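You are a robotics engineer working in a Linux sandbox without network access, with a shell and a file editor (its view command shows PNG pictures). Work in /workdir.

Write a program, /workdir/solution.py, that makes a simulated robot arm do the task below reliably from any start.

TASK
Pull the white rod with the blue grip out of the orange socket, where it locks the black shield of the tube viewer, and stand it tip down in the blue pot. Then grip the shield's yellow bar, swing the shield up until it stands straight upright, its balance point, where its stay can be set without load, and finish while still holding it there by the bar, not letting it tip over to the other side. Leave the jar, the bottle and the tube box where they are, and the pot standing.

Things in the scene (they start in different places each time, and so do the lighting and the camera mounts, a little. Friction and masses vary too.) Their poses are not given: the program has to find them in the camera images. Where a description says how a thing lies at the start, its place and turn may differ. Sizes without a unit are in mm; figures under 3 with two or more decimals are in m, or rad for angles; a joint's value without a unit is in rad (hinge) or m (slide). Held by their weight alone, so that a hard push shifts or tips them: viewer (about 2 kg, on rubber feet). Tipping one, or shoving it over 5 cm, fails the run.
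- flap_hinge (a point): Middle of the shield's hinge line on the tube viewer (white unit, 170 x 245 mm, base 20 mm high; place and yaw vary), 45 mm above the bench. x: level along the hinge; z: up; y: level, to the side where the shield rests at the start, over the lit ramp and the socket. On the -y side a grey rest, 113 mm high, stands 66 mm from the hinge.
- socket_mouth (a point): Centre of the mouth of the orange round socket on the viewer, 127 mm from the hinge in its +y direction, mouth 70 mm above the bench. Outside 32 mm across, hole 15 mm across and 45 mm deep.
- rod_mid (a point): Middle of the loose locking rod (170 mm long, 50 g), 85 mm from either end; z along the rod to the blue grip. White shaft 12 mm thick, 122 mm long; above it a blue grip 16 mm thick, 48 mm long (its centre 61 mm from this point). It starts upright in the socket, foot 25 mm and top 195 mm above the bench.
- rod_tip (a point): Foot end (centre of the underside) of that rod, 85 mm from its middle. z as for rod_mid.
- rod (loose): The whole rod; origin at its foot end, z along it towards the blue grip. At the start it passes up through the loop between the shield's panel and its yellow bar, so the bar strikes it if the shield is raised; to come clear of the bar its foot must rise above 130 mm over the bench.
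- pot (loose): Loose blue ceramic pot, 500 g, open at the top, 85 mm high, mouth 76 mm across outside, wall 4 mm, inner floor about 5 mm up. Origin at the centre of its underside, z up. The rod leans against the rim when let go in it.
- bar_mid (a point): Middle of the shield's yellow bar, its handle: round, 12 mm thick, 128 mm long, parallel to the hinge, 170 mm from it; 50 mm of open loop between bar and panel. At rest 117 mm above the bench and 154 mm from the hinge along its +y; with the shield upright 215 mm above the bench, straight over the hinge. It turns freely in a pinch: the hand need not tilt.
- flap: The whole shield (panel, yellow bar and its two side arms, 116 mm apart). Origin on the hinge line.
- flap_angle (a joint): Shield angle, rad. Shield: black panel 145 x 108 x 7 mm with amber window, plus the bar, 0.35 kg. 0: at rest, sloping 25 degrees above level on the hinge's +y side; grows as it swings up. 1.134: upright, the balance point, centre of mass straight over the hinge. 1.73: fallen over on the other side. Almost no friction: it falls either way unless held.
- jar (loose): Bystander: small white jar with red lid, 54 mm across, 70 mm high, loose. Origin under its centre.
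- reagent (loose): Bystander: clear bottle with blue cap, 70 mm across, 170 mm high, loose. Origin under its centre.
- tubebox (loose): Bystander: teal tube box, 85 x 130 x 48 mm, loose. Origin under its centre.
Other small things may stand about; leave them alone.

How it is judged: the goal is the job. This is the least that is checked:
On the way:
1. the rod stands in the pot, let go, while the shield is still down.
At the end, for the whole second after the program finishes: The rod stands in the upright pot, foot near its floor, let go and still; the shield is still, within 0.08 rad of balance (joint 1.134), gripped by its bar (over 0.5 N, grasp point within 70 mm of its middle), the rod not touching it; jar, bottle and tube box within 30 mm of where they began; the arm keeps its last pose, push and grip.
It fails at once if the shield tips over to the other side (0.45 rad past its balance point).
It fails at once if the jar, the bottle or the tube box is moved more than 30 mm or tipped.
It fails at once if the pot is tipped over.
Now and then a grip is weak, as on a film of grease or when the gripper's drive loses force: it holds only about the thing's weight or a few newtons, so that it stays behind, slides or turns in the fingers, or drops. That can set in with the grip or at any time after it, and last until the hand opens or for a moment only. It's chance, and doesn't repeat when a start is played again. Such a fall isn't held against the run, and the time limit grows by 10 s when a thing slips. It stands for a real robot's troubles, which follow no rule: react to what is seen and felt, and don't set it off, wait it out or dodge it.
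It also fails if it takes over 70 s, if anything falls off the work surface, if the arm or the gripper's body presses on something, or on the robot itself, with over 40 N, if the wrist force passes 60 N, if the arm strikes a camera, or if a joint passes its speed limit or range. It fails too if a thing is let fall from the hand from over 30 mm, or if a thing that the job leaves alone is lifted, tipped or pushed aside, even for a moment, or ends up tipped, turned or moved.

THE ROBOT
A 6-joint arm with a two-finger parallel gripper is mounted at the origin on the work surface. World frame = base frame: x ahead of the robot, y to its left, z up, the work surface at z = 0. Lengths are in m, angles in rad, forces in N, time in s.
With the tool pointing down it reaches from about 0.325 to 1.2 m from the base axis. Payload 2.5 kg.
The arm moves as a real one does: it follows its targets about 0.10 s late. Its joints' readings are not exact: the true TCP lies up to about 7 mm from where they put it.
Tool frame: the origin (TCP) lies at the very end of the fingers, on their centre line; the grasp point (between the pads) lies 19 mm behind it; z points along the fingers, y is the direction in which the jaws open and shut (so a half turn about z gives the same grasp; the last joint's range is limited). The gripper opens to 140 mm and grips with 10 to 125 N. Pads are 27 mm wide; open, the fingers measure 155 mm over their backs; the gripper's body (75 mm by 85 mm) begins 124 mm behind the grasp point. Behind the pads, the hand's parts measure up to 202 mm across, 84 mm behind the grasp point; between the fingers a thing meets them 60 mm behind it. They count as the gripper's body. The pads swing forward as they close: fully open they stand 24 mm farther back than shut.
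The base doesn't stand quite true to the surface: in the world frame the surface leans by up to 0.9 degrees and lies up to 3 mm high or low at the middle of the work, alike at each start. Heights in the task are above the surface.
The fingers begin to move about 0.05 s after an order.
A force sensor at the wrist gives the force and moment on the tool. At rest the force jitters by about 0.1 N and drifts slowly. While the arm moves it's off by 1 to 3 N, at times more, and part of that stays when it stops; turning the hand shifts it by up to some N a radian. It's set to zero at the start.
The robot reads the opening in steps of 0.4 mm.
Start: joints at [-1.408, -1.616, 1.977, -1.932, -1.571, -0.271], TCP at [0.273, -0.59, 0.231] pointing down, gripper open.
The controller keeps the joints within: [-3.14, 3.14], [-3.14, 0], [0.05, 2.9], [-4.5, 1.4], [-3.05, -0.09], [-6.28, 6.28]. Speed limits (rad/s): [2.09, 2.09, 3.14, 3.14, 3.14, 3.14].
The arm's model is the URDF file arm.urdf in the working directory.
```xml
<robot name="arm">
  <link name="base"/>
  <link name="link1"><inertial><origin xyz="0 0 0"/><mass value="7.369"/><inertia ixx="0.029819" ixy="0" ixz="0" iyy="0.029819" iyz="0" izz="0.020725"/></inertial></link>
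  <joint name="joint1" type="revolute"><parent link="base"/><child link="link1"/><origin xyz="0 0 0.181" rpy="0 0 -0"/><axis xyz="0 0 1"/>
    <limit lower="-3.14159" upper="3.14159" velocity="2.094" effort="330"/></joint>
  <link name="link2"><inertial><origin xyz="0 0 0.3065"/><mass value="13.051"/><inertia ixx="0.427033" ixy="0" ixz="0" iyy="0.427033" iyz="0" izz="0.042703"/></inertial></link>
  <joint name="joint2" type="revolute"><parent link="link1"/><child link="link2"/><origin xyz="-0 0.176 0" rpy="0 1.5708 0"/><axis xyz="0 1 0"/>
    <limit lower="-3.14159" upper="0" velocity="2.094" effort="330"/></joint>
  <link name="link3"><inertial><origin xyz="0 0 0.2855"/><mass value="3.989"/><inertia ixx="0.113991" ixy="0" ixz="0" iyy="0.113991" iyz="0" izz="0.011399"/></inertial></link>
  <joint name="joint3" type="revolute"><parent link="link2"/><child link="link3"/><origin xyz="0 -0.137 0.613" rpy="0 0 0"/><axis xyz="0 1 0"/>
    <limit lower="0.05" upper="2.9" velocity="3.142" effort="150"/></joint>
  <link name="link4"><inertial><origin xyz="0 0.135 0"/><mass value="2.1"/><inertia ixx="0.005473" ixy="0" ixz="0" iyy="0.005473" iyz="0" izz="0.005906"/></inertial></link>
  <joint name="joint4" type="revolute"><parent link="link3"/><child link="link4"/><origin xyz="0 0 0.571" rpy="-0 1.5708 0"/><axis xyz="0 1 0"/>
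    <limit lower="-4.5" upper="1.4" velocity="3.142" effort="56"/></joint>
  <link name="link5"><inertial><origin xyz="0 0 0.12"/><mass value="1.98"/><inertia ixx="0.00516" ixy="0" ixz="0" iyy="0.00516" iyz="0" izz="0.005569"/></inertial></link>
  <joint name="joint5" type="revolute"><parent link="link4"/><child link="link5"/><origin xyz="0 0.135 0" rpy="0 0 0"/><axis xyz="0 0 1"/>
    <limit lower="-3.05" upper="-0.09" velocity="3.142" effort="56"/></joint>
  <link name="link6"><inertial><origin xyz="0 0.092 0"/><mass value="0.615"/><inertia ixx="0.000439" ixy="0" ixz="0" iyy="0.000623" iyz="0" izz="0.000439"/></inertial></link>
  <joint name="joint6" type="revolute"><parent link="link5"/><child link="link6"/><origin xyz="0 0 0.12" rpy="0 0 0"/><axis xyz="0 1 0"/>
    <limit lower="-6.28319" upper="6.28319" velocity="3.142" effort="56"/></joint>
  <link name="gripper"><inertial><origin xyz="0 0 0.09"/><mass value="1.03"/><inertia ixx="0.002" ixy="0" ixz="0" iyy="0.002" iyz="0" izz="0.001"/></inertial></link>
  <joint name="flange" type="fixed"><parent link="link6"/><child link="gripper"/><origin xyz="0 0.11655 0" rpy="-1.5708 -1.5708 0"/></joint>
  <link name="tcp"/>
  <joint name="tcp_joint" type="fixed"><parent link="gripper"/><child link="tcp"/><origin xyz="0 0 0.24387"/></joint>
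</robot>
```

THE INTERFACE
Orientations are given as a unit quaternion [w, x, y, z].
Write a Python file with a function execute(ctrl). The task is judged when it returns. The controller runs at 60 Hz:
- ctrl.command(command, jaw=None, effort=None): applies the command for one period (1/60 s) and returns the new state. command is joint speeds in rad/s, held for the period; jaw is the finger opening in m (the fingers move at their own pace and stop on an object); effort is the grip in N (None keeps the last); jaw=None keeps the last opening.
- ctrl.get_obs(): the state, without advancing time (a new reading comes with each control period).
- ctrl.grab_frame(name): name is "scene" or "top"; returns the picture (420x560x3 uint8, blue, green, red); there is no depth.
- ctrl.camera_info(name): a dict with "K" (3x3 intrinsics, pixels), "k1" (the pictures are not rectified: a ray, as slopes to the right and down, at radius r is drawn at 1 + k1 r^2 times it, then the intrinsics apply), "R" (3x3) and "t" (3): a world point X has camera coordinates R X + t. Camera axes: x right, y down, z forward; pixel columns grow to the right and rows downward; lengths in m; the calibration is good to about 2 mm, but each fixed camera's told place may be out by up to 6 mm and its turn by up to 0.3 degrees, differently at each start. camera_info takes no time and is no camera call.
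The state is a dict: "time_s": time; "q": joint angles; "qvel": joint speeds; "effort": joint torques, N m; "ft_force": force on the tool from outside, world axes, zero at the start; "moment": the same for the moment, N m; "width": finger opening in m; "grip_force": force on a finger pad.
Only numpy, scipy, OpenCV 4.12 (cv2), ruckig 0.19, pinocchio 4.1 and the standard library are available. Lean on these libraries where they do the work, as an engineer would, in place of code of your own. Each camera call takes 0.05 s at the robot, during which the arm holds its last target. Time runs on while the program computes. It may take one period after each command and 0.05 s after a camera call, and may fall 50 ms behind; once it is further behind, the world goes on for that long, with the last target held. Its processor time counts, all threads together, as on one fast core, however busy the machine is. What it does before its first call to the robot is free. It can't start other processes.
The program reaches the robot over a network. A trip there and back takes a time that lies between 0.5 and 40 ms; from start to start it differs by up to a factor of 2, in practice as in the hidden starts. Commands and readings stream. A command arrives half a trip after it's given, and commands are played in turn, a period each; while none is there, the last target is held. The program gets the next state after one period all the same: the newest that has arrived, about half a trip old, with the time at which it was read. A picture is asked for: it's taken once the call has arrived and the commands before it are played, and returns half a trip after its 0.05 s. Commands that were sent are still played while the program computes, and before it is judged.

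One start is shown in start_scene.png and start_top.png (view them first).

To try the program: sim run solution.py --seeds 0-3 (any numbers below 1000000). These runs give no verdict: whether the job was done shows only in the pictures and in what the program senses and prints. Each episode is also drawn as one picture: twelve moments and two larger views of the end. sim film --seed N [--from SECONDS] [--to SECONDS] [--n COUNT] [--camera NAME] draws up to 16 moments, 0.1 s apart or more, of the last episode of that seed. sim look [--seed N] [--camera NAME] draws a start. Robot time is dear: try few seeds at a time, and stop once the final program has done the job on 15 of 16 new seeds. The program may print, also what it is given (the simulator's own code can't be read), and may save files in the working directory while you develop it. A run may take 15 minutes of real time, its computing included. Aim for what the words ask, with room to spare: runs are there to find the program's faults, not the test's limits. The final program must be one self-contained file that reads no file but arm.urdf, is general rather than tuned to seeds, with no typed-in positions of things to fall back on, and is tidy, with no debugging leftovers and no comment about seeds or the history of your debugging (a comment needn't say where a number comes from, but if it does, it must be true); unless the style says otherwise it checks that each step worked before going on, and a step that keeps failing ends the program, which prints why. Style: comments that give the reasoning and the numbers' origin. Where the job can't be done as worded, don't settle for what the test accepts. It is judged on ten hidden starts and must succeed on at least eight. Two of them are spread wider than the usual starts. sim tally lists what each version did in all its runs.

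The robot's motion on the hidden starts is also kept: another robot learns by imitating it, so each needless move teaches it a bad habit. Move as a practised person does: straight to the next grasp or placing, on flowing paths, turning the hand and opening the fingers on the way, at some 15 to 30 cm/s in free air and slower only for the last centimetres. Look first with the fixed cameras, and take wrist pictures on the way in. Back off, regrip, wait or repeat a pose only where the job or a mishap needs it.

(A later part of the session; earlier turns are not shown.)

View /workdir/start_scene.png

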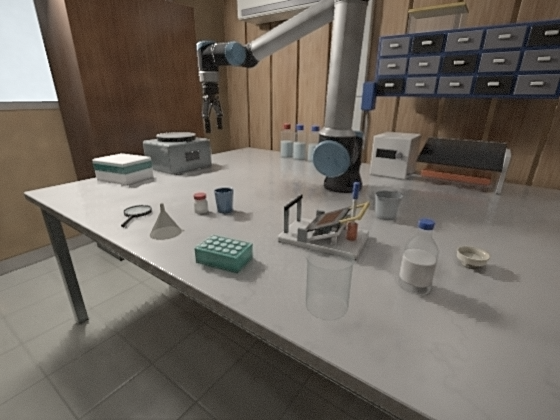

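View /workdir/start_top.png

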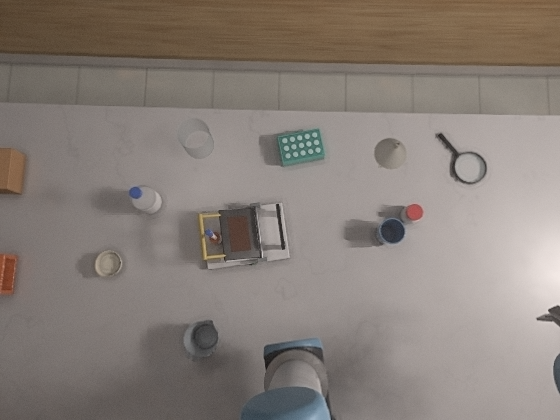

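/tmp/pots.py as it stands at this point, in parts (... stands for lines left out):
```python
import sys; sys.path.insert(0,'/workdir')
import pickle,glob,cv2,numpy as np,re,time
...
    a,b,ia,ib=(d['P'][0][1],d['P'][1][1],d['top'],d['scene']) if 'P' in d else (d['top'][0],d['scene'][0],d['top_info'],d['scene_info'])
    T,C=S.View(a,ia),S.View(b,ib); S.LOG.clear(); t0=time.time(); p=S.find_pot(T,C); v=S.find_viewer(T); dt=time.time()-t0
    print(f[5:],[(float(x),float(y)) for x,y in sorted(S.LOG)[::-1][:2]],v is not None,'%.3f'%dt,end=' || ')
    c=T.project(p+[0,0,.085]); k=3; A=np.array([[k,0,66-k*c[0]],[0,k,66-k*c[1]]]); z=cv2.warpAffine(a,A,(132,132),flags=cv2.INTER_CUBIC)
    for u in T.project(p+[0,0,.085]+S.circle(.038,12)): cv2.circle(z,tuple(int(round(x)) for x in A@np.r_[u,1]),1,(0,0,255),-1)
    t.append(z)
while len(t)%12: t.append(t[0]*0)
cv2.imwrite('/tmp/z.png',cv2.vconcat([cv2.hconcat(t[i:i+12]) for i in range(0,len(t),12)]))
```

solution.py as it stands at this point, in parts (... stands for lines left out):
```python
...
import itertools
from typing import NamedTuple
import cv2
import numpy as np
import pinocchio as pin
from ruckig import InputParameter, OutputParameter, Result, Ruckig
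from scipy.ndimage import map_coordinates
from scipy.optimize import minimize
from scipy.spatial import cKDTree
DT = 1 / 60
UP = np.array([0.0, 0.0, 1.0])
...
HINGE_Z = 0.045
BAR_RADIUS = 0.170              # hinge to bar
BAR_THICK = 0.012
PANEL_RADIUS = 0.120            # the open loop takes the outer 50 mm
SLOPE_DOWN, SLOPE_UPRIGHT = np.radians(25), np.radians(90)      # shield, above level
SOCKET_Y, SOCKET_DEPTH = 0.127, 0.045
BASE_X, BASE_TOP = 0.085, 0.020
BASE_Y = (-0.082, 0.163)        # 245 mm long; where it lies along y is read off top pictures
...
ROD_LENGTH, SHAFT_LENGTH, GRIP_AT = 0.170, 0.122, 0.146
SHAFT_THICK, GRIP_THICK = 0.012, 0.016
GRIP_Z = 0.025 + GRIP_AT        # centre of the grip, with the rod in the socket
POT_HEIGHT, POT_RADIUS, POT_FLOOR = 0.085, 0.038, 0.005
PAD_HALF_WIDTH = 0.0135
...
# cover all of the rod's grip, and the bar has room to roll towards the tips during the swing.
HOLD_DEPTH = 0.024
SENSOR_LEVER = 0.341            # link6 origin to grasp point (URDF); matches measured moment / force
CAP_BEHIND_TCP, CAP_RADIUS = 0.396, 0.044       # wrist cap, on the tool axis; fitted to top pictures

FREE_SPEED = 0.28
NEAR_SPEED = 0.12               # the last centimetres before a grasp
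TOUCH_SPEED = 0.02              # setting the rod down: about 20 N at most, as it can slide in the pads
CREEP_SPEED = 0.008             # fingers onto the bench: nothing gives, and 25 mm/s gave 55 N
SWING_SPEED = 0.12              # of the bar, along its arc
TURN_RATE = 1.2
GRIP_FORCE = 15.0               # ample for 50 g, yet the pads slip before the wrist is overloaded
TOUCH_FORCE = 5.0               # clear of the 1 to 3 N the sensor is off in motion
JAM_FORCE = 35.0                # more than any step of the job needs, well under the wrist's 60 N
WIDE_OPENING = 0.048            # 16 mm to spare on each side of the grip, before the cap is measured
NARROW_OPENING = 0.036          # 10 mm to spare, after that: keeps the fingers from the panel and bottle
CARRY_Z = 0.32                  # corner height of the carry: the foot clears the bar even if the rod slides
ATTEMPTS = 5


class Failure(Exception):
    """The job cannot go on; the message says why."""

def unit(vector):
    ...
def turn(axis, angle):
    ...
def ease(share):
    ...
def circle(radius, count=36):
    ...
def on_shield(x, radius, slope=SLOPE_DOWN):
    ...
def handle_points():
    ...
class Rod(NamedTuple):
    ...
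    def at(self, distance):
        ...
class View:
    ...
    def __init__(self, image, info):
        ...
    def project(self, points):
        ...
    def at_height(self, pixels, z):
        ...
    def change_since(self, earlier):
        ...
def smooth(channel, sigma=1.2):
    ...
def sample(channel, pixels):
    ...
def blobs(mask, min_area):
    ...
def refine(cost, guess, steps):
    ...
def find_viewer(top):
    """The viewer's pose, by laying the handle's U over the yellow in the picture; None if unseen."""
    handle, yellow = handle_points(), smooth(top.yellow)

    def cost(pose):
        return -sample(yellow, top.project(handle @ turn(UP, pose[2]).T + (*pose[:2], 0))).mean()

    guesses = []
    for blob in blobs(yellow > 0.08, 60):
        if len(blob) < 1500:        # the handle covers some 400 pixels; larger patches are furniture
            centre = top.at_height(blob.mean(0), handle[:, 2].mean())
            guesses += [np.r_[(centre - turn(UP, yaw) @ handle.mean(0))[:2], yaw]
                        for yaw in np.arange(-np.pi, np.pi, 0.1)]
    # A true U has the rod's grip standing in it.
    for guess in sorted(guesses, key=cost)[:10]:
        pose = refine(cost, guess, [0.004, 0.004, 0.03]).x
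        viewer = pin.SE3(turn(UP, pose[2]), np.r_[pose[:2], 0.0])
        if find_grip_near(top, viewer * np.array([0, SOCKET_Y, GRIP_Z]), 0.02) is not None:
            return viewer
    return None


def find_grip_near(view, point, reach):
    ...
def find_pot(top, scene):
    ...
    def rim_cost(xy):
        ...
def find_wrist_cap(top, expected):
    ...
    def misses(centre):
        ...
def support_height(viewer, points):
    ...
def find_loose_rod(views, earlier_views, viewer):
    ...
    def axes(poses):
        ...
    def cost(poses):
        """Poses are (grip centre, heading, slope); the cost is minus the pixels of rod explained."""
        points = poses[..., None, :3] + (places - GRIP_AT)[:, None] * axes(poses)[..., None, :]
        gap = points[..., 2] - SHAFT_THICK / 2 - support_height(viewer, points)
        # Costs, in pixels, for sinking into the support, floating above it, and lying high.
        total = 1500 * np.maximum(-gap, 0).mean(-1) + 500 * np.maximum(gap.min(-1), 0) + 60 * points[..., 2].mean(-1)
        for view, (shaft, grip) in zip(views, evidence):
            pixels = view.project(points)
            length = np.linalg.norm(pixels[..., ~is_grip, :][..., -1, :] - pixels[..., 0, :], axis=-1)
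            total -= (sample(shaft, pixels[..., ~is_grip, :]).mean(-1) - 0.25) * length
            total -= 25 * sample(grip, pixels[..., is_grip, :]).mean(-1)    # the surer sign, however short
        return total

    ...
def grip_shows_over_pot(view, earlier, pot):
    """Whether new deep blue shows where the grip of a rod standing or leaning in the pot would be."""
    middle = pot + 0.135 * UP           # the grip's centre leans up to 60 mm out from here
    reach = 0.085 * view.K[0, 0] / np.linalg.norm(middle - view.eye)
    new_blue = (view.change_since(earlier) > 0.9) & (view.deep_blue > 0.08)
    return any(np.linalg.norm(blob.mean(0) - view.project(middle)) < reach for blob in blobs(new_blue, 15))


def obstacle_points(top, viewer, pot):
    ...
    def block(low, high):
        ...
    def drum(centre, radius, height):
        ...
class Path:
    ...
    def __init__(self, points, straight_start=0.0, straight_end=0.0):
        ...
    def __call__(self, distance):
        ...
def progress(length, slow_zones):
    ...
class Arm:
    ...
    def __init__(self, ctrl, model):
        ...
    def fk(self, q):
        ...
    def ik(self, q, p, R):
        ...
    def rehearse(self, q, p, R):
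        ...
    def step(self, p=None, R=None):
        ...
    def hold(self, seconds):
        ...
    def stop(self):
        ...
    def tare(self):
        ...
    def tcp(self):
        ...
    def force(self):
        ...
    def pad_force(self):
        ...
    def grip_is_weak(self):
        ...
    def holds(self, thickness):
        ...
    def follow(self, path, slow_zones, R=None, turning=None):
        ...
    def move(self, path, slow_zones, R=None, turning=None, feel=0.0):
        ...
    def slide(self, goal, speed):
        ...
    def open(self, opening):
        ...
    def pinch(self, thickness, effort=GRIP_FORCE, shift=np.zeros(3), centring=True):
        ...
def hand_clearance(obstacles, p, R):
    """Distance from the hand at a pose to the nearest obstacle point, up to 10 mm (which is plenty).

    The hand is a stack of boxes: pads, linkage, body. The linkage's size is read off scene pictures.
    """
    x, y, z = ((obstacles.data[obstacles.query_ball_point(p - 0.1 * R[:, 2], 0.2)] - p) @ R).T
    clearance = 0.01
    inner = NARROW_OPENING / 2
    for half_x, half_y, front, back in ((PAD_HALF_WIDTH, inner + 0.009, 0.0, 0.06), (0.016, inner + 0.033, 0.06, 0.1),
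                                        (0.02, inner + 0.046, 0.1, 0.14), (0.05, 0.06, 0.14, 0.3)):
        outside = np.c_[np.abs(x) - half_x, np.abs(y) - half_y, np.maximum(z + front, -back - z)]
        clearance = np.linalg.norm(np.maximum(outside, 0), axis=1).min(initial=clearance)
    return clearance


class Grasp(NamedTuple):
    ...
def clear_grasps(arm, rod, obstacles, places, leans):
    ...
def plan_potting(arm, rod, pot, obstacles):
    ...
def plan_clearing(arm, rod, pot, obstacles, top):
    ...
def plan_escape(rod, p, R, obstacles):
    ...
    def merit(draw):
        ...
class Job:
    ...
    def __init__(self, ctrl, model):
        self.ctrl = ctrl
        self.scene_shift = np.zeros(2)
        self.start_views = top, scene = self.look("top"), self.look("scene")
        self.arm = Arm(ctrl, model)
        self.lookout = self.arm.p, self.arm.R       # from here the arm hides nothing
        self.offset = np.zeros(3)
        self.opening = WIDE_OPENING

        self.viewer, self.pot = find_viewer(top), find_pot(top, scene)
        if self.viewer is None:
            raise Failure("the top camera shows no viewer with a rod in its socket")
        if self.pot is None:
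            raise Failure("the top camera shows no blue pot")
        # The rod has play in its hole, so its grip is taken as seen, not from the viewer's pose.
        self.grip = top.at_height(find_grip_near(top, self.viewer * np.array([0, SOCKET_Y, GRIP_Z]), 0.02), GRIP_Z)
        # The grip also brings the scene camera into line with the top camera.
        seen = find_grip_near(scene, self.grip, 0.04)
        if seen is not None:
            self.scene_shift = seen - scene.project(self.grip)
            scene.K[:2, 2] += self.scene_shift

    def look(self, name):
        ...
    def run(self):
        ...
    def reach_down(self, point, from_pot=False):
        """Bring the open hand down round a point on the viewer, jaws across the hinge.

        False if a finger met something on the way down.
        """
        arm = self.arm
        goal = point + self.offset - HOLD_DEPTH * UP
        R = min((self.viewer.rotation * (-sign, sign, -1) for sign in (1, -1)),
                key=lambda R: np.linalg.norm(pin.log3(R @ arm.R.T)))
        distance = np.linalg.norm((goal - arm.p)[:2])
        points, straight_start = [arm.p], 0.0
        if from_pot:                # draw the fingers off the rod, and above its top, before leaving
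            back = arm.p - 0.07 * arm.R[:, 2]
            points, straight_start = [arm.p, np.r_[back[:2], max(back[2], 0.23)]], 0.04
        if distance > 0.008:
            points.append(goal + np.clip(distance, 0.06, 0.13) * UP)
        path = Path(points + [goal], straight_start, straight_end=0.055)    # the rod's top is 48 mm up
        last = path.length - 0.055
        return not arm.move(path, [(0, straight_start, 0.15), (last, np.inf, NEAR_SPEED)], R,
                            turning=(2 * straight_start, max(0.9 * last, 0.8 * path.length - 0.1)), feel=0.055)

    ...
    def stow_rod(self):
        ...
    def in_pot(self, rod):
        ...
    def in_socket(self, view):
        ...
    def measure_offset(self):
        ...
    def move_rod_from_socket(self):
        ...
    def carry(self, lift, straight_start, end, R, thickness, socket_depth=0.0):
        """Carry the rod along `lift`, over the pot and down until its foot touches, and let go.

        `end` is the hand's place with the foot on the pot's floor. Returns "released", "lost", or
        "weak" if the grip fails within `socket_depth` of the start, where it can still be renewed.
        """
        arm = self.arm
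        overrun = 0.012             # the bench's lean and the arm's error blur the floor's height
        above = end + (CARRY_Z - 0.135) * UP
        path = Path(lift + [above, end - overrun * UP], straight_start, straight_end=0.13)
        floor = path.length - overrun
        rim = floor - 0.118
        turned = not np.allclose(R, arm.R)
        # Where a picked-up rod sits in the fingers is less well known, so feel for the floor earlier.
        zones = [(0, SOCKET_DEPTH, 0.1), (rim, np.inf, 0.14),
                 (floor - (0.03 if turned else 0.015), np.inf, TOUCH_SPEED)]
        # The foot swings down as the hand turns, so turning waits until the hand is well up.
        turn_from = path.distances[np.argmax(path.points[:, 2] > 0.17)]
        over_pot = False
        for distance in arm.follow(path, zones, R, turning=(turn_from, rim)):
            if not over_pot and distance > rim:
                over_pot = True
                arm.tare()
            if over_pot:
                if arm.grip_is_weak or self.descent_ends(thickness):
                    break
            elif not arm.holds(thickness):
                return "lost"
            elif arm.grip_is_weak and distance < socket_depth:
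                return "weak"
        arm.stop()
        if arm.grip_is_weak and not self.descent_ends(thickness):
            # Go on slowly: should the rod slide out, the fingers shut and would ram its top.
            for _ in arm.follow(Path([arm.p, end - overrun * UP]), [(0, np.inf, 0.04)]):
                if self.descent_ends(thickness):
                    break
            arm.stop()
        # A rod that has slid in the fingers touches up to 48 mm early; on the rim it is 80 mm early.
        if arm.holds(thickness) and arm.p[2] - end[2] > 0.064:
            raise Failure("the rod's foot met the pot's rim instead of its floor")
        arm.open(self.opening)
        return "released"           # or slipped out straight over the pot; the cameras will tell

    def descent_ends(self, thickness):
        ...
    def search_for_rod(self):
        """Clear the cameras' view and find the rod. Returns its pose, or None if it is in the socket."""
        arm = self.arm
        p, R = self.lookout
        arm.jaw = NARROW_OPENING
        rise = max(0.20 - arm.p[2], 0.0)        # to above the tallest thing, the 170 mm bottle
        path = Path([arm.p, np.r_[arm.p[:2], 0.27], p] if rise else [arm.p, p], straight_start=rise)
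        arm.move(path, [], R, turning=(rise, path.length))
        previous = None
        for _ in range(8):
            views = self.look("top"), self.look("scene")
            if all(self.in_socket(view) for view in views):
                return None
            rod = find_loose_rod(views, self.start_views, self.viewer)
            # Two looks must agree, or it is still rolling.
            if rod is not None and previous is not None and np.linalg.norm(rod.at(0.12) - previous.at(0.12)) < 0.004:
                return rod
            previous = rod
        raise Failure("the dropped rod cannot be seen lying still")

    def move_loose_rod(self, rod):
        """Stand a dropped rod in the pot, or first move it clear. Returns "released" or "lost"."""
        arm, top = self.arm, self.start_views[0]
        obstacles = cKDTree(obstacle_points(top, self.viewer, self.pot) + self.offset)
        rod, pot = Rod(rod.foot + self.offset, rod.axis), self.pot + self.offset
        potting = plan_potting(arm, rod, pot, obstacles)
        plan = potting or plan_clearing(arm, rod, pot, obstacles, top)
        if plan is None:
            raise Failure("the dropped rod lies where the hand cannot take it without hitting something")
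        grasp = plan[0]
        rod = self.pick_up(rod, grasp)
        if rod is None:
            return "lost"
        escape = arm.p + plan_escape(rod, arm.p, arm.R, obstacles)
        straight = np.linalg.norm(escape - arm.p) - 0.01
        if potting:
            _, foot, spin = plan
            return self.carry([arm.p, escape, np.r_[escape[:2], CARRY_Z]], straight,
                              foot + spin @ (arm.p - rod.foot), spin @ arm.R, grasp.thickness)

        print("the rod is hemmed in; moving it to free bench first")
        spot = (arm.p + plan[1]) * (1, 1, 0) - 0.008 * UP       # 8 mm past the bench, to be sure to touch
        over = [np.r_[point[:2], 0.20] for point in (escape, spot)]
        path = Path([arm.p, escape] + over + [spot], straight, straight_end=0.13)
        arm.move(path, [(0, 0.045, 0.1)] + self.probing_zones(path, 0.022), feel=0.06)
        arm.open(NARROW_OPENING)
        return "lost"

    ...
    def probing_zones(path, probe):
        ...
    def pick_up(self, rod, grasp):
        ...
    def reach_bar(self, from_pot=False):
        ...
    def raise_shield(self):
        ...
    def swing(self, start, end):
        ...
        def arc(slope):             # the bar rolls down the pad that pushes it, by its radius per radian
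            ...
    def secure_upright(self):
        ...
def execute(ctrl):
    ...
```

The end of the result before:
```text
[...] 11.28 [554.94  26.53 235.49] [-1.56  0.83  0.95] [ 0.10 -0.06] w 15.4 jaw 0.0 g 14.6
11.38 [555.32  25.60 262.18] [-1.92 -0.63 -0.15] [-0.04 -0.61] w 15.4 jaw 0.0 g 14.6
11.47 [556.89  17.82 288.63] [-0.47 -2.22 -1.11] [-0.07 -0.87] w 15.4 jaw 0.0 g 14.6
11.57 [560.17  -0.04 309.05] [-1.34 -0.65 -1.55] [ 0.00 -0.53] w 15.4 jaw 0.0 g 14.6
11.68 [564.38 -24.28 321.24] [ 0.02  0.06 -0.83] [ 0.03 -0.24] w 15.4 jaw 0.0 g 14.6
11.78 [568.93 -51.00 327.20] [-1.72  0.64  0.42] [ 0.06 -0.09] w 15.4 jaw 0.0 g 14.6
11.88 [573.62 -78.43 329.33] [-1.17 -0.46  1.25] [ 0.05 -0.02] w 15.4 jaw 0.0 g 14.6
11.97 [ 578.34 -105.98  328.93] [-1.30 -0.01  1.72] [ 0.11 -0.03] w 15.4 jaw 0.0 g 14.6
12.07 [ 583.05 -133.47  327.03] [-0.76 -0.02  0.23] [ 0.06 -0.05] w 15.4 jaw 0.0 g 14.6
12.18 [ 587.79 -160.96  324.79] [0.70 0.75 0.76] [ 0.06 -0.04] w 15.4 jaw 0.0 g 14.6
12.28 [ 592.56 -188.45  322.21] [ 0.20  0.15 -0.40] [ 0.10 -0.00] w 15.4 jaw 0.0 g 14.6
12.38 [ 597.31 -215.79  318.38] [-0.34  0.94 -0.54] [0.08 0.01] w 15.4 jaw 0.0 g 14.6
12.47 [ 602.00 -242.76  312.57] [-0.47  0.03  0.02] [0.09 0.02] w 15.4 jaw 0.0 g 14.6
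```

```bash
cd /workdir; python3 - <<'E'
exec(open('/tmp/ed.py').read())
rep("turning=(2 * straight_start, max(0.9 * last, 0.8 * path.length - 0.1)), feel=0.055)","turning=(2 * straight_start, last - 0.03), feel=0.055)")
rep("# fingers onto the bench: nothing gives, and 25 mm/s gave 55 N","# fingers onto the bench: some 30 N/mm, and stopping takes 0.1 s")
rep("# setting the rod down: about 20 N at most, as it can slide in the pads","# setting the rod down, where the pads' slipping limits the force")
rep("# corner height of the carry: the foot clears the bar even if the rod slides","# the rod's foot passes over the viewer even if it has slid in the pads")
rep("        above = end + (CARRY_Z - 0.135) * UP\n        path = Path(lift + [above, end - overrun * UP]","        path = Path(lift + [end + 0.185 * UP, end - overrun * UP]")
rep("        rim = floor - 0.118\n","        rim = floor - 0.118         # from here the way is straight down; the foot is 38 mm over the rim\n")
rep("""        total = 1500 * np.maximum(-gap, 0).mean(-1) + 500 * np.maximum(gap.min(-1), 0) + 60 * points[..., 2].mean(-1)
""","""        total = (1500 * np.maximum(-gap, 0).mean(-1) + 500 * np.maximum(gap.min(-1), 0)
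                 + 60 * points[..., 2].mean(-1))
""")
rep("pixels[..., ~is_grip, :][..., -1, :] - pixels[..., 0, :], axis=-1)\n            total -= (sample(shaft, pixels[..., ~is_grip, :])","on_shaft[..., -1, :] - on_shaft[..., 0, :], axis=-1)\n            total -= (sample(shaft, on_shaft)")
rep("            pixels = view.project(points)\n","            pixels = view.project(points)\n            on_shaft = pixels[..., ~is_grip, :]\n")
between("    for half_x, half_y, front, back in","        outside = np.c_[np.abs(x)",'''    boxes = ((PAD_HALF_WIDTH, inner + 0.009, 0.0, 0.06), (0.016, inner + 0.033, 0.06, 0.1),
             (0.02, inner + 0.046, 0.1, 0.14), (0.05, 0.06, 0.14, 0.3))
    for half_x, half_y, front, back in boxes:
''')
rep("if rod is not None and previous is not None and np.linalg.norm(","if rod and previous and np.linalg.norm(")
rep("        self.grip = top.at_height(find_grip_near(top, self.viewer * np.array([0, SOCKET_Y, GRIP_Z]), 0.02), GRIP_Z)\n","        over_socket = self.viewer * np.array([0, SOCKET_Y, GRIP_Z])\n        self.grip = top.at_height(find_grip_near(top, over_socket, 0.02), GRIP_Z)\n")
rep('''"""Stand a dropped rod in the pot, or first move it clear. Returns "released" or "lost"."""''','''"""Stand a dropped rod in the pot ("released"); "lost" if it slips or had to be moved clear first."""''')
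rep("the handle covers some 400 pixels","the handle covers a few hundred pixels")
save()
E
python3 -m pyflakes solution.py 2>&1 | head; awk 'length>115' solution.py; wc -l solution.py; python3 - <<'E'
import pickle,glob,numpy as np,solution as S
out=[];ar=[]
for f in sorted(glob.glob('data/r_2254[89]*')+glob.glob('data/r_225[56]*')+glob.glob('data/r_226*')):
    d=pickle.load(open(f,'rb'));P=d['P']; sc=[p for p in P if p[0]=='scene']
    if d['L'][-1]['grip_force']<5 or d['L'][-1]['width']>.013: continue
    T0,S0=S.View(P[0][1],d['top']),S.View(P[1][1],d['scene']); pot=S.find_pot(T0,S0); c=[]
    v=S.find_viewer(T0); u=T0.project(v*S.on_shield(0,.17)); ar.append(len(min(S.blobs(S.smooth(T0.yellow)>.08,60),key=lambda b:np.linalg.norm(b.mean(0)-u))))
    for p in sc[-2:]:
        V=S.View(p[1],d['scene']); m=V.project(pot+[0,0,.135])
        b=[b for b in S.blobs((V.change_since(S0)>.9)&(V.deep_blue>.08),8) if np.linalg.norm(b.mean(0)-m)<22]
        b=max(b,key=len,default=None); c.append((b.mean(0),len(b)) if b is not None else (np.full(2,np.nan),0))
    out.append((round(float(np.linalg.norm(c[0][0]-c[1][0])),1),c[0][1]))
print(out); print(min(ar),max(ar))
E
sed -n 1,125p solution.py
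```

```text
1015 solution.py
[(0.3, 26), (0.4, 60), (nan, 21), (0.9, 12), (0.4, 31), (0.4, 23), (1.0, 24), (0.1, 44), (0.1, 39), (0.3, 41), (0.1, 20), (0.2, 60), (0.1, 36), (nan, 0), (0.2, 58), (0.6, 27), (0.5, 63), (0.4, 39), (0.2, 29), (0.3, 31), (3.3, 10), (0.4, 23), (0.1, 31)]
418 630
"""Move the locking rod from the tube viewer's socket into the pot, then hold the shield upright.

Plan
  1. The top camera finds the viewer (by its yellow handle), the rod's grip and the pot.
  2. Cameras and joint readings together are off by up to a centimetre, most of half a pad. So, once
     the hand is round the rod, the top camera measures the blue cap on the wrist. The difference
     from where the joints put that cap corrects this grasp and every later goal.
  3. The rod is pulled straight up, carried over in one arc and set on the pot's floor by touch.
  4. The bar is pinched across the hinge, so it is caged between the pads: the hand's place alone
     sets the shield's angle. The hand then follows the bar's arc without tilting.
Finger opening and pad force are watched while anything is held. A weak grip is renewed, and a
dropped rod is found with both cameras and picked up where it lies.

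Units are m, rad, N and s. Sizes of things and of the hand are the task sheet's unless noted.
"""
import itertools
from typing import NamedTuple

import cv2
import numpy as np
import pinocchio as pin
from ruckig import InputParameter, OutputParameter, Result, Ruckig
from scipy.ndimage import map_coordinates
from scipy.optimize import minimize
from scipy.spatial import cKDTree

DT = 1 / 60
UP = np.array([0.0, 0.0, 1.0])

# The viewer's frame: origin on the bench under the hinge's middle, x along the hinge, y to the socket.
HINGE_Z = 0.045
BAR_RADIUS = 0.170              # hinge to bar
BAR_THICK = 0.012
PANEL_RADIUS = 0.120            # the open loop takes the outer 50 mm
SLOPE_DOWN, SLOPE_UPRIGHT = np.radians(25), np.radians(90)      # shield, above level
SOCKET_Y, SOCKET_DEPTH = 0.127, 0.045
BASE_X, BASE_TOP = 0.085, 0.020
BASE_Y = (-0.082, 0.163)        # 245 mm long; where it lies along y is read off top pictures

# Places along the rod are measured from its foot.
ROD_LENGTH, SHAFT_LENGTH, GRIP_AT = 0.170, 0.122, 0.146
SHAFT_THICK, GRIP_THICK = 0.012, 0.016
GRIP_Z = 0.025 + GRIP_AT        # centre of the grip, with the rod in the socket
POT_HEIGHT, POT_RADIUS, POT_FLOOR = 0.085, 0.038, 0.005

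PAD_HALF_WIDTH = 0.0135
# Things are held 5 mm deeper than the nominal grasp point (19 mm behind the tips): the pads then
# cover all of the rod's grip, and the bar has room to roll towards the tips during the swing.
HOLD_DEPTH = 0.024
SENSOR_LEVER = 0.341            # link6 origin to grasp point (URDF); matches measured moment / force
CAP_BEHIND_TCP, CAP_RADIUS = 0.396, 0.044       # wrist cap, on the tool axis; fitted to top pictures

FREE_SPEED = 0.28
NEAR_SPEED = 0.12               # the last centimetres before a grasp
TOUCH_SPEED = 0.02              # setting the rod down, where the pads' slipping limits the force
CREEP_SPEED = 0.008             # fingers onto the bench: some 30 N/mm, and stopping takes 0.1 s
SWING_SPEED = 0.12              # of the bar, along its arc
TURN_RATE = 1.2
GRIP_FORCE = 15.0               # ample for 50 g, yet the pads slip before the wrist is overloaded
TOUCH_FORCE = 5.0               # clear of the 1 to 3 N the sensor is off in motion
JAM_FORCE = 35.0                # more than any step of the job needs, well under the wrist's 60 N
WIDE_OPENING = 0.048            # 16 mm to spare on each side of the grip, before the cap is measured
NARROW_OPENING = 0.036          # 10 mm to spare, after that: keeps the fingers from the panel and bottle
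CARRY_Z = 0.32                  # the rod's foot passes over the viewer even if it has slid in the pads
ATTEMPTS = 5


class Failure(Exception):
    """The job cannot go on; the message says why."""


def unit(vector):
    return vector / np.linalg.norm(vector)


def turn(axis, angle):
    return pin.exp3(np.asarray(axis, float) * angle)


def ease(share):
    share = np.clip(share, 0.0, 1.0)
    return share * share * (3 - 2 * share)


def circle(radius, count=36):
    angles = np.linspace(0, 2 * np.pi, count, endpoint=False)
    return radius * np.c_[np.cos(angles), np.sin(angles), np.zeros(count)]


def on_shield(x, radius, slope=SLOPE_DOWN):
    """A point of the shield in the viewer's frame."""
    return np.array([x, radius * np.cos(slope), HINGE_Z + radius * np.sin(slope)])


def handle_points():
    """The yellow U at rest, in the viewer's frame: the bar and its two side arms."""
    bar = np.linspace(on_shield(-0.06, BAR_RADIUS), on_shield(0.06, BAR_RADIUS), 40)
    arms = [np.linspace(on_shield(x, 0.125), on_shield(x, 0.162), 13) for x in (-0.058, 0.058)]
    return np.vstack([bar] + arms)


class Rod(NamedTuple):
    foot: np.ndarray
    axis: np.ndarray            # unit vector from the foot to the grip

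    def at(self, distance):
        return self.foot + distance * self.axis


# --------------------------------------------------------------------------------------- seeing

class View:
    """One picture with its camera's geometry and the colour measures used to find things."""

    def __init__(self, image, info):
        self.K, self.k1 = np.array(info["K"]), float(info["k1"])
        self.R, self.t = np.array(info["R"]), np.array(info["t"])
        self.eye = -self.R.T @ self.t
        # The grey bench fills the middle of both pictures; dividing by it takes out the lighting.
        bench = np.median(image[150:330:4, 130:450:4].reshape(-1, 3), axis=0)
        self.colour = image * (1 / bench).astype(np.float32)
        b, g, r = cv2.split(self.colour)
        self.grey = (b + g + r) / 3
        shade = self.grey + 0.15        # the floor keeps noise in black parts from counting as colour
        self.yellow = np.maximum(np.minimum(g - b - 0.5 * np.abs(r - g), r - b), 0)     # not orange
```

```bash
cd /workdir; grep -nE "^(def|class) |^    def " solution.py | awk -F'[:(]' '{printf "%s:%s  ",$1,$2}'; echo; python3 - <<'E'
import pickle,glob,numpy as np,solution as S,cv2
def m(V,V0,pot):
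    mid=pot+[0,0,.135]; c=V.project(mid); r=.085*V.K[0,0]/np.linalg.norm(mid-V.eye)
    yy,xx=np.mgrid[:420,:560]; k=np.hypot(xx-c[0],yy-c[1])<r
    a=S.smooth(V.deep_blue,1.0); b=S.smooth(V0.deep_blue,1.0); ch=V.change_since(V0)>.9
    return [max([len(x) for x in S.blobs(k&ch&(a>t)&(a-b>u),1)] or [0]) for t,u in((.08,-9),(.03,.03),(.015,.04))]
pos=[];neg=[];tiles=[]
for f in sorted(glob.glob('data/r_22[456]*')+glob.glob('data/d_*')):
    d=pickle.load(open(f,'rb'));P=d['P']; sc=[p for p in P if p[0]=='scene']
    if len(sc)<2 or '112614' in f or '107928' in f: continue
    T0,S0=S.View(P[0][1],d['top']),S.View(P[1][1],d['scene']); pot=S.find_pot(T0,S0)
    ok=d['L'][-1]['grip_force']>5 and d['L'][-1]['width']<.013
    x=m(S.View(sc[-2 if ok else -1][1],d['scene']),S0,pot); (pos if ok else neg).append(x)
    if ok and x[0]<16:
        c=S0.project(pot+[0,0,.12]).astype(int); tiles.append(cv2.resize(sc[-2][1][c[1]-35:c[1]+35,c[0]-35:c[0]+35],None,fx=4,fy=4)); print(f,x)
print(np.sort(pos,0).T); print(np.sort(neg,0).T); cv2.imwrite('/tmp/z.png',cv2.hconcat(tiles))
E
```

View /tmp/z.png

```text
68:class Failure  72:def unit  76:def turn  80:def ease  85:def circle  90:def on_shield  95:def handle_points  102:class Rod  106:    def at  112:class View  115:    def __init__  129:    def project  135:    def at_height  143:    def change_since  149:def smooth  153:def sample  157:def blobs  166:def refine  172:def find_viewer  176:    def cost  194:def find_grip_near  207:def find_pot  217:    def rim_cost  241:def find_wrist_cap  253:    def misses  261:def support_height  269:def find_loose_rod  286:    def axes  290:    def cost  326:def grip_shows_over_pot  334:def obstacle_points  340:    def block  344:    def drum  374:class Path  377:    def __init__  398:    def __call__  402:def progress  430:class Arm  433:    def __init__  443:    def fk  448:    def ik  456:    def rehearse  469:    def step  480:    def hold  484:    def stop  488:    def tare  492:    def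 tcp  496:    def force  500:    def pad_force  506:    def grip_is_weak  509:    def holds  512:    def follow  529:    def move  542:    def slide  546:    def open  553:    def pinch  582:def hand_clearance  598:class Grasp  607:def clear_grasps  629:def plan_potting  655:def plan_clearing  674:def plan_escape  679:    def merit  692:class Job  695:    def __init__  718:    def look  724:    def run  728:    def reach_down  751:    def stow_rod  771:    def in_pot  774:    def in_socket  778:    def measure_offset  791:    def move_rod_from_socket  816:    def carry  858:    def descent_ends  861:    def search_for_rod  881:    def move_loose_rod  910:    def probing_zones  915:    def pick_up  940:    def reach_bar  944:    def raise_shield  961:    def swing  993:    def secure_upright  1008:def execute  
data/r_224850485.pkl [0, 40, 52]
data/r_224915683.pkl [13, 36, 28]
data/r_225499344.pkl [11, 36, 30]
data/r_226438243.pkl [0, 20, 20]
data/r_226575402.pkl [6, 72, 61]
[[  0   0   6  11  13  18  19  22  24  25  27  27  28  28  28  29  29  31
   31  32  36  37  37  38  39  42  43  44  45  50  53  53  60  60  62  63]
 [ 20  36  36  40  50  54  60  60  61  64  64  66  69  69  71  72  72  73
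   75  75  76  78  81  82  82  82  84  87  88  89  99 104 115 117 119 121]
 [ 20  28  30  47  52  56  56  57  61  62  64  65  65  69  70  71  71  72
   72  73  75  77  78  80  83  83  84  84  87  95  95 100 105 106 107 118]]
[[0 0 0 0 0 0 0 0 0 0 0 0 0]
 [0 0 0 0 0 0 0 0 0 0 0 0 0]
 [0 0 0 0 0 0 0 0 0 0 0 0 0]]
```

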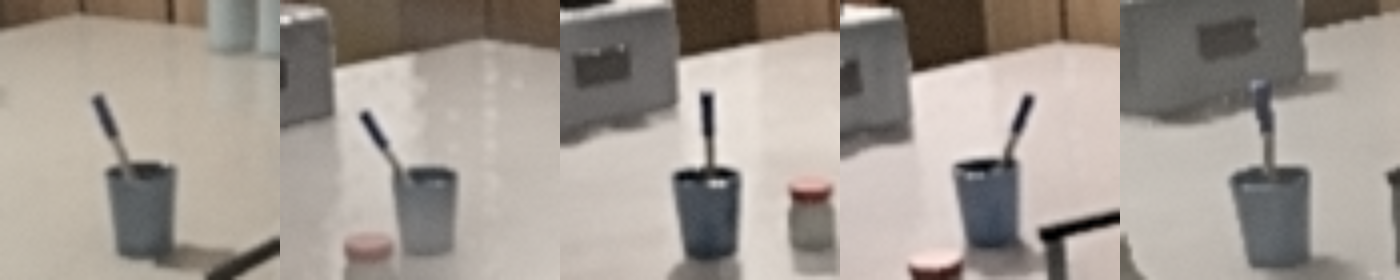

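```bash
cd /workdir; python3 - <<'E'
exec(open('/tmp/ed.py').read())
rep("    new_blue = (view.change_since(earlier) > 0.9) & (view.deep_blue > 0.08)\n","""    # Against a bright bench the thin grip is barely blue, so it is compared with the start.
    now, before = smooth(view.deep_blue, 1.0), smooth(earlier.deep_blue, 1.0)
    new_blue = (view.change_since(earlier) > 0.9) & (now > np.maximum(before, 0) + 0.03)
""")
rep("blobs(new_blue, 15)","blobs(new_blue, 10)")
rep("the handle covers a few hundred pixels","the handle covers 400 to 650 pixels")
save()
E
python3 - <<'E'
import pickle,glob,numpy as np,solution as S
r=[]
for f in sorted(glob.glob('data/r_22[456]*')+glob.glob('data/d_*')):
    d=pickle.load(open(f,'rb'));P=d['P']; sc=[p for p in P if p[0]=='scene']
    if len(sc)<2 or '112614' in f or '107928' in f: continue
    T0,S0=S.View(P[0][1],d['top']),S.View(P[1][1],d['scene']); pot=S.find_pot(T0,S0)
    ok=bool(d['L'][-1]['grip_force']>5 and d['L'][-1]['width']<.013)
    r.append((ok,S.grip_shows_over_pot(S.View(sc[-2 if ok else -1][1],d['scene']),S0,pot)))
import collections; print(collections.Counter(r))
E
sim run solution.py --seeds 500-507 | tee fin1.txt
```

```text
Counter({(True, True): 36, (False, False): 13})
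seed 500: ran (17.32 s)
  peaks (forces smoothed over 0.04 s; joint_speed as a share of its limit): {'wrist_N': 12.19, 'joint_speed': 0.29}
  printed:
    done: the rod stands in the pot and the shield is held upright
seed 501: ran (17.62 s, 0.05 s of it while the program computed)
  peaks (forces smoothed over 0.04 s; joint_speed as a share of its limit): {'wrist_N': 13.41, 'joint_speed': 0.29}
  printed:
    done: the rod stands in the pot and the shield is held upright
seed 502: ran (17.32 s)
  peaks (forces smoothed over 0.04 s; joint_speed as a share of its limit): {'wrist_N': 14.4, 'joint_speed': 0.31}
  printed:
    done: the rod stands in the pot and the shield is held upright
seed 503: ran (17.18 s)
  peaks (forces smoothed over 0.04 s; joint_speed as a share of its limit): {'wrist_N': 14.05, 'joint_speed': 0.33}
  printed:
    done: the rod stands in the pot and the shield is held upright
seed 504: ran (15.67 s)
  peaks (forces smoothed over 0.04 s; joint_speed as a share of its limit): {'wrist_N': 11.03, 'joint_speed': 0.29}
  printed:
    done: the rod stands in the pot and the shield is held upright
seed 505: ran (17.97 s)
  peaks (forces smoothed over 0.04 s; joint_speed as a share of its limit): {'wrist_N': 12.11, 'joint_speed': 0.31}
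  printed:
    done: the rod stands in the pot and the shield is held upright
seed 506: ran (16.87 s)
  peaks (forces smoothed over 0.04 s; joint_speed as a share of its limit): {'wrist_N': 13.18, 'joint_speed': 0.3}
  printed:
    done: the rod stands in the pot and the shield is held upright
seed 507: ran (15.51 s)
  peaks (forces smoothed over 0.04 s; joint_speed as a share of its limit): {'wrist_N': 13.44, 'joint_speed': 0.3}
  printed:
    done: the rod stands in the pot and the shield is held upright
seed 500 drawn, picture: /workdir/pics/film_87_500.png
seed 501 drawn, picture: /workdir/pics/film_87_501.png
seed 502 drawn, picture: /workdir/pics/film_87_502.png
seed 503 drawn, picture: /workdir/pics/film_87_503.png
seed 504 drawn, picture: /workdir/pics/film_87_504.png
seed 505 drawn, picture: /workdir/pics/film_87_505.png
seed 506 drawn, picture: /workdir/pics/film_87_506.png
seed 507 drawn, picture: /workdir/pics/film_87_507.png
8 run
```

```bash
cd /workdir; sim run solution.py --seeds 508-515 | tee fin2.txt | grep -v drawn; python3 - <<'E'
import cv2,re
fs=re.findall(r'picture: (\S+)',open('fin1.txt').read()+open('fin2.txt').read()); t=[]
for f in fs:
    im=cv2.imread(f); z=cv2.resize(im[675+140:675+320,600+150:600+480],None,fx=1.45,fy=1.45,interpolation=cv2.INTER_CUBIC); cv2.putText(z,f[-7:-4],(3,18),0,.6,(0,255,255),2); t.append(z)
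cv2.imwrite('/tmp/z.png',cv2.vconcat([cv2.hconcat(t[i:i+4]) for i in range(0,16,4)]))
E
```

View /tmp/z.png

```text
seed 508: ran (17.24 s)
  peaks (forces smoothed over 0.04 s; joint_speed as a share of its limit): {'wrist_N': 14.53, 'joint_speed': 0.28}
  printed:
    done: the rod stands in the pot and the shield is held upright
seed 509: ran (18.29 s)
  peaks (forces smoothed over 0.04 s; joint_speed as a share of its limit): {'wrist_N': 13.55, 'joint_speed': 0.42}
  printed:
    done: the rod stands in the pot and the shield is held upright
seed 510: ran (15.44 s)
  peaks (forces smoothed over 0.04 s; joint_speed as a share of its limit): {'wrist_N': 13.21, 'joint_speed': 0.27}
  printed:
    done: the rod stands in the pot and the shield is held upright
seed 511: ran (16.17 s, 0.05 s of it while the program computed)
  peaks (forces smoothed over 0.04 s; joint_speed as a share of its limit): {'wrist_N': 14.23, 'joint_speed': 0.28}
  printed:
    done: the rod stands in the pot and the shield is held upright
seed 512: ran (16.21 s)
  peaks (forces smoothed over 0.04 s; joint_speed as a share of its limit): {'wrist_N': 13.24, 'joint_speed': 0.33}
  printed:
    done: the rod stands in the pot and the shield is held upright
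seed 513: ran (16.35 s, 0.05 s of it while the program computed)
  peaks (forces smoothed over 0.04 s; joint_speed as a share of its limit): {'wrist_N': 12.12, 'joint_speed': 0.29}
  printed:
    done: the rod stands in the pot and the shield is held upright
seed 514: ran (18.36 s)
  peaks (forces smoothed over 0.04 s; joint_speed as a share of its limit): {'wrist_N': 14.46, 'joint_speed': 0.31}
  printed:
    done: the rod stands in the pot and the shield is held upright
seed 515: ran (15.44 s, 0.05 s of it while the program computed)
  peaks (forces smoothed over 0.04 s; joint_speed as a share of its limit): {'wrist_N': 14.66, 'joint_speed': 0.29}
  printed:
    done: the rod stands in the pot and the shield is held upright
8 run
```

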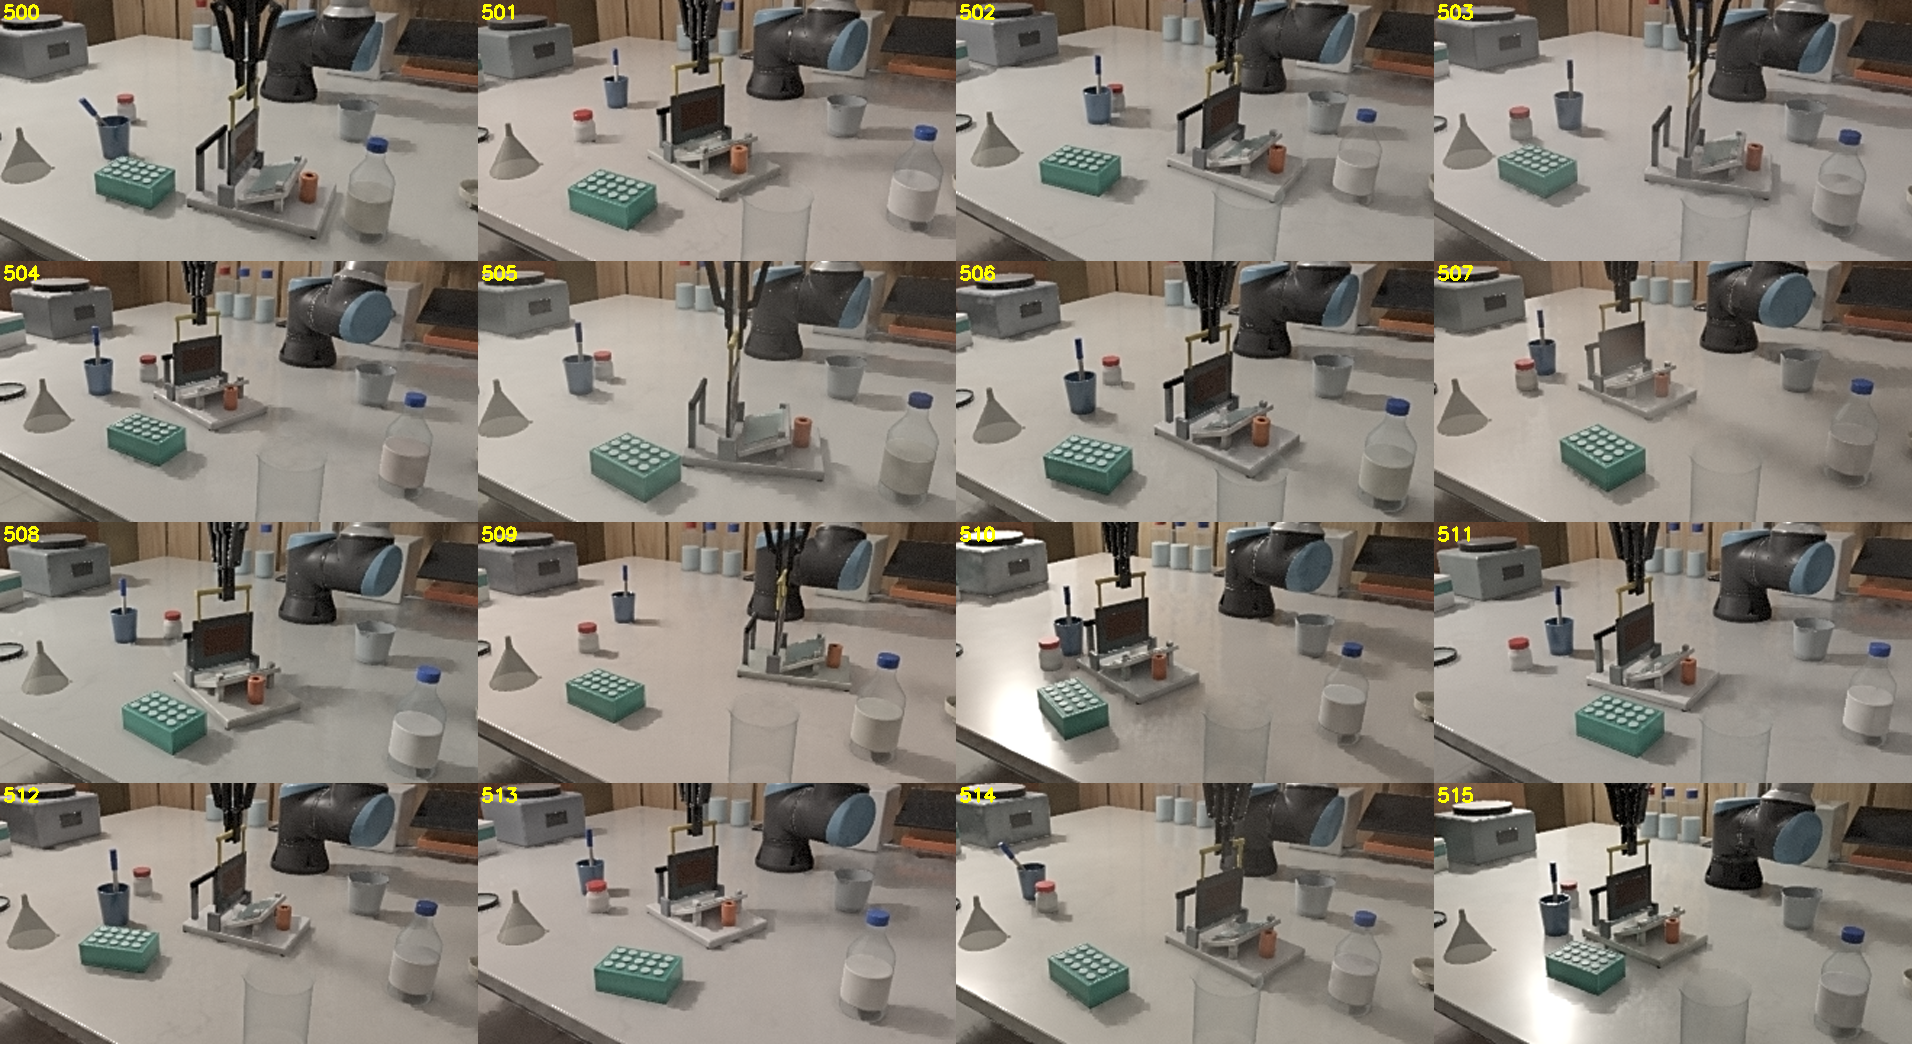

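```bash
cd /workdir; sim film --seed 500 --from 8.5 --to 17.3 --n 12 --camera scene > /tmp/f.txt; cat /tmp/f.txt; cp $(grep -o '/workdir/pics/\S*' /tmp/f.txt | tail -1) /tmp/z.png; mkdir -p /tmp/devfiles; mv cap.py per.py exp1.py dev.py drop.py fault.py modes.txt run?.txt fin?.txt data looks /tmp/devfiles/; rm -rf __pycache__; ls; sim tally | tail -8; grep -n -i -E "seed|debug|/workdir" solution.py
```

View /tmp/z.png

```text
picture: /workdir/pics/part_0_500.png
arm.urdf
pics
solution.py
start_scene.png
start_top.png
version 2, cap.py: 22 runs, on seeds 2-23; peak wrist force 0 N, highest fall 0 mm, largest shift of a thing to be left alone 0 mm
version 3, exp1.py: 2 runs, on seeds 0-1; peak wrist force 8 N, highest fall 0 mm, largest shift of a thing to be left alone 0 mm
version 4, dev.py: 18 runs, on seeds 0-13,24-27; peak wrist force 22 N, highest fall 1 mm, largest shift of a thing to be left alone 0 mm
version 5, drop.py: 10 runs, on seeds 14-23; peak wrist force 19 N, highest fall 173 mm, largest shift of a thing to be left alone 0 mm
version 6, fault.py: 9 runs, on seeds 28-36; peak wrist force 61 N, highest fall 152 mm, largest shift of a thing to be left alone 0 mm
version 7, fault.py: 5 runs, on seeds 28,32-34,36; peak wrist force 41 N, highest fall 152 mm, largest shift of a thing to be left alone 0 mm
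version 8, fault.py: 11 runs, on seeds 37-44; peak wrist force 62 N, highest fall 138 mm, largest shift of a thing to be left alone 7 mm
version 9, solution.py as it stands: 16 runs, on seeds 500-515; peak wrist force 15 N, highest fall 0 mm, largest shift of a thing to be left alone 0 mm
```

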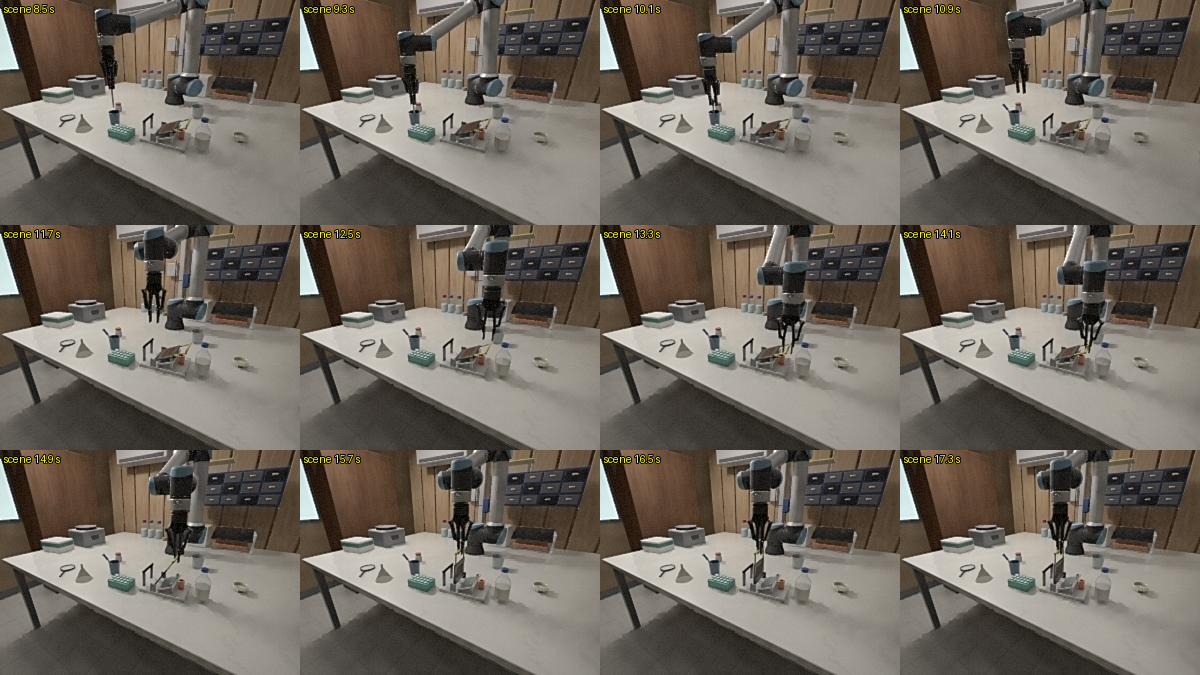

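```bash
cd /workdir; PYTHONDONTWRITEBYTECODE=1 python3 - <<'E'
import pickle,cv2,numpy as np
rows=[]
for f in ('226482583','226494646','226500753'):
    P=pickle.load(open(f'/tmp/devfiles/data/r_{f}.pkl','rb'))['P']; T=[p for p in P if p[0]=='top']; print([round(p[2]['time_s'],1) for p in T])
    df=lambda a:np.clip(128+3*(a.astype(int)-T[0][1]),0,255).astype(np.uint8)
    rows.append(cv2.hconcat([x[90:370,130:530] for x in (T[2][1],df(T[2][1]),T[-2][1],df(T[-2][1]),df(T[-1][1]))]))
cv2.imwrite('/tmp/z.png',cv2.vconcat(rows))
E
```

View /tmp/z.png

```text
[0.1, 4.1, 9.5, 9.8, 30.8]
[0.1, 4.6, 10.6, 10.8, 32.5]
[0.1, 3.9, 9.4, 9.7, 22.8, 23.1, 41.9]
```

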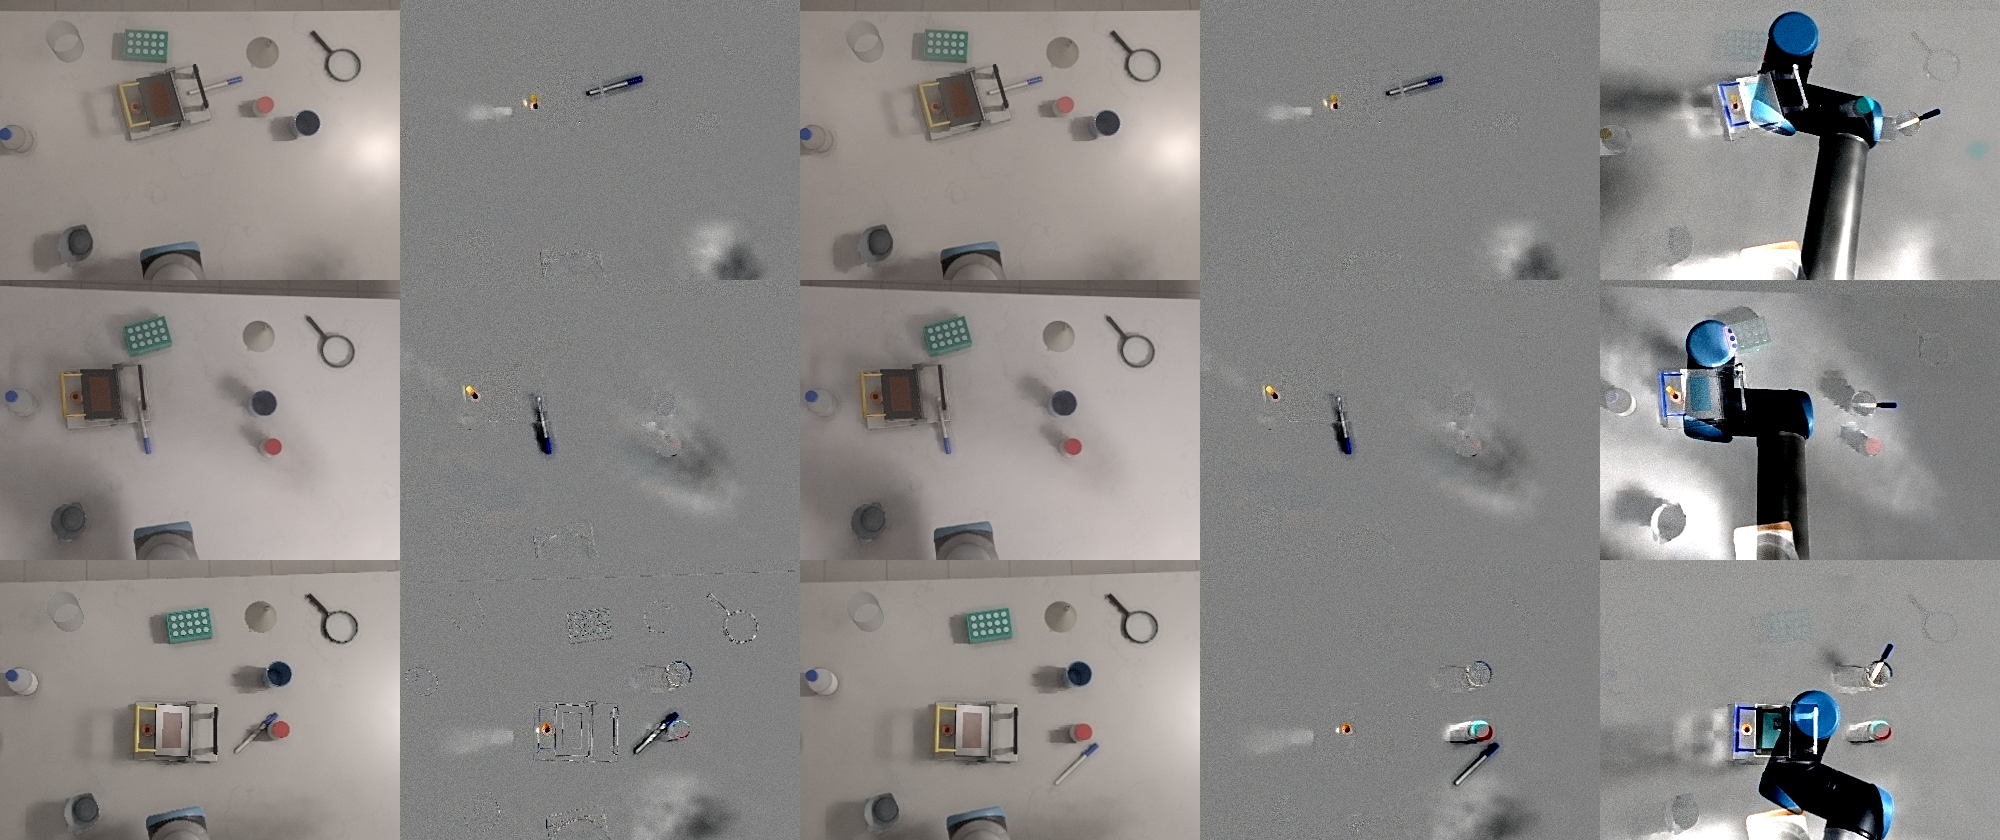

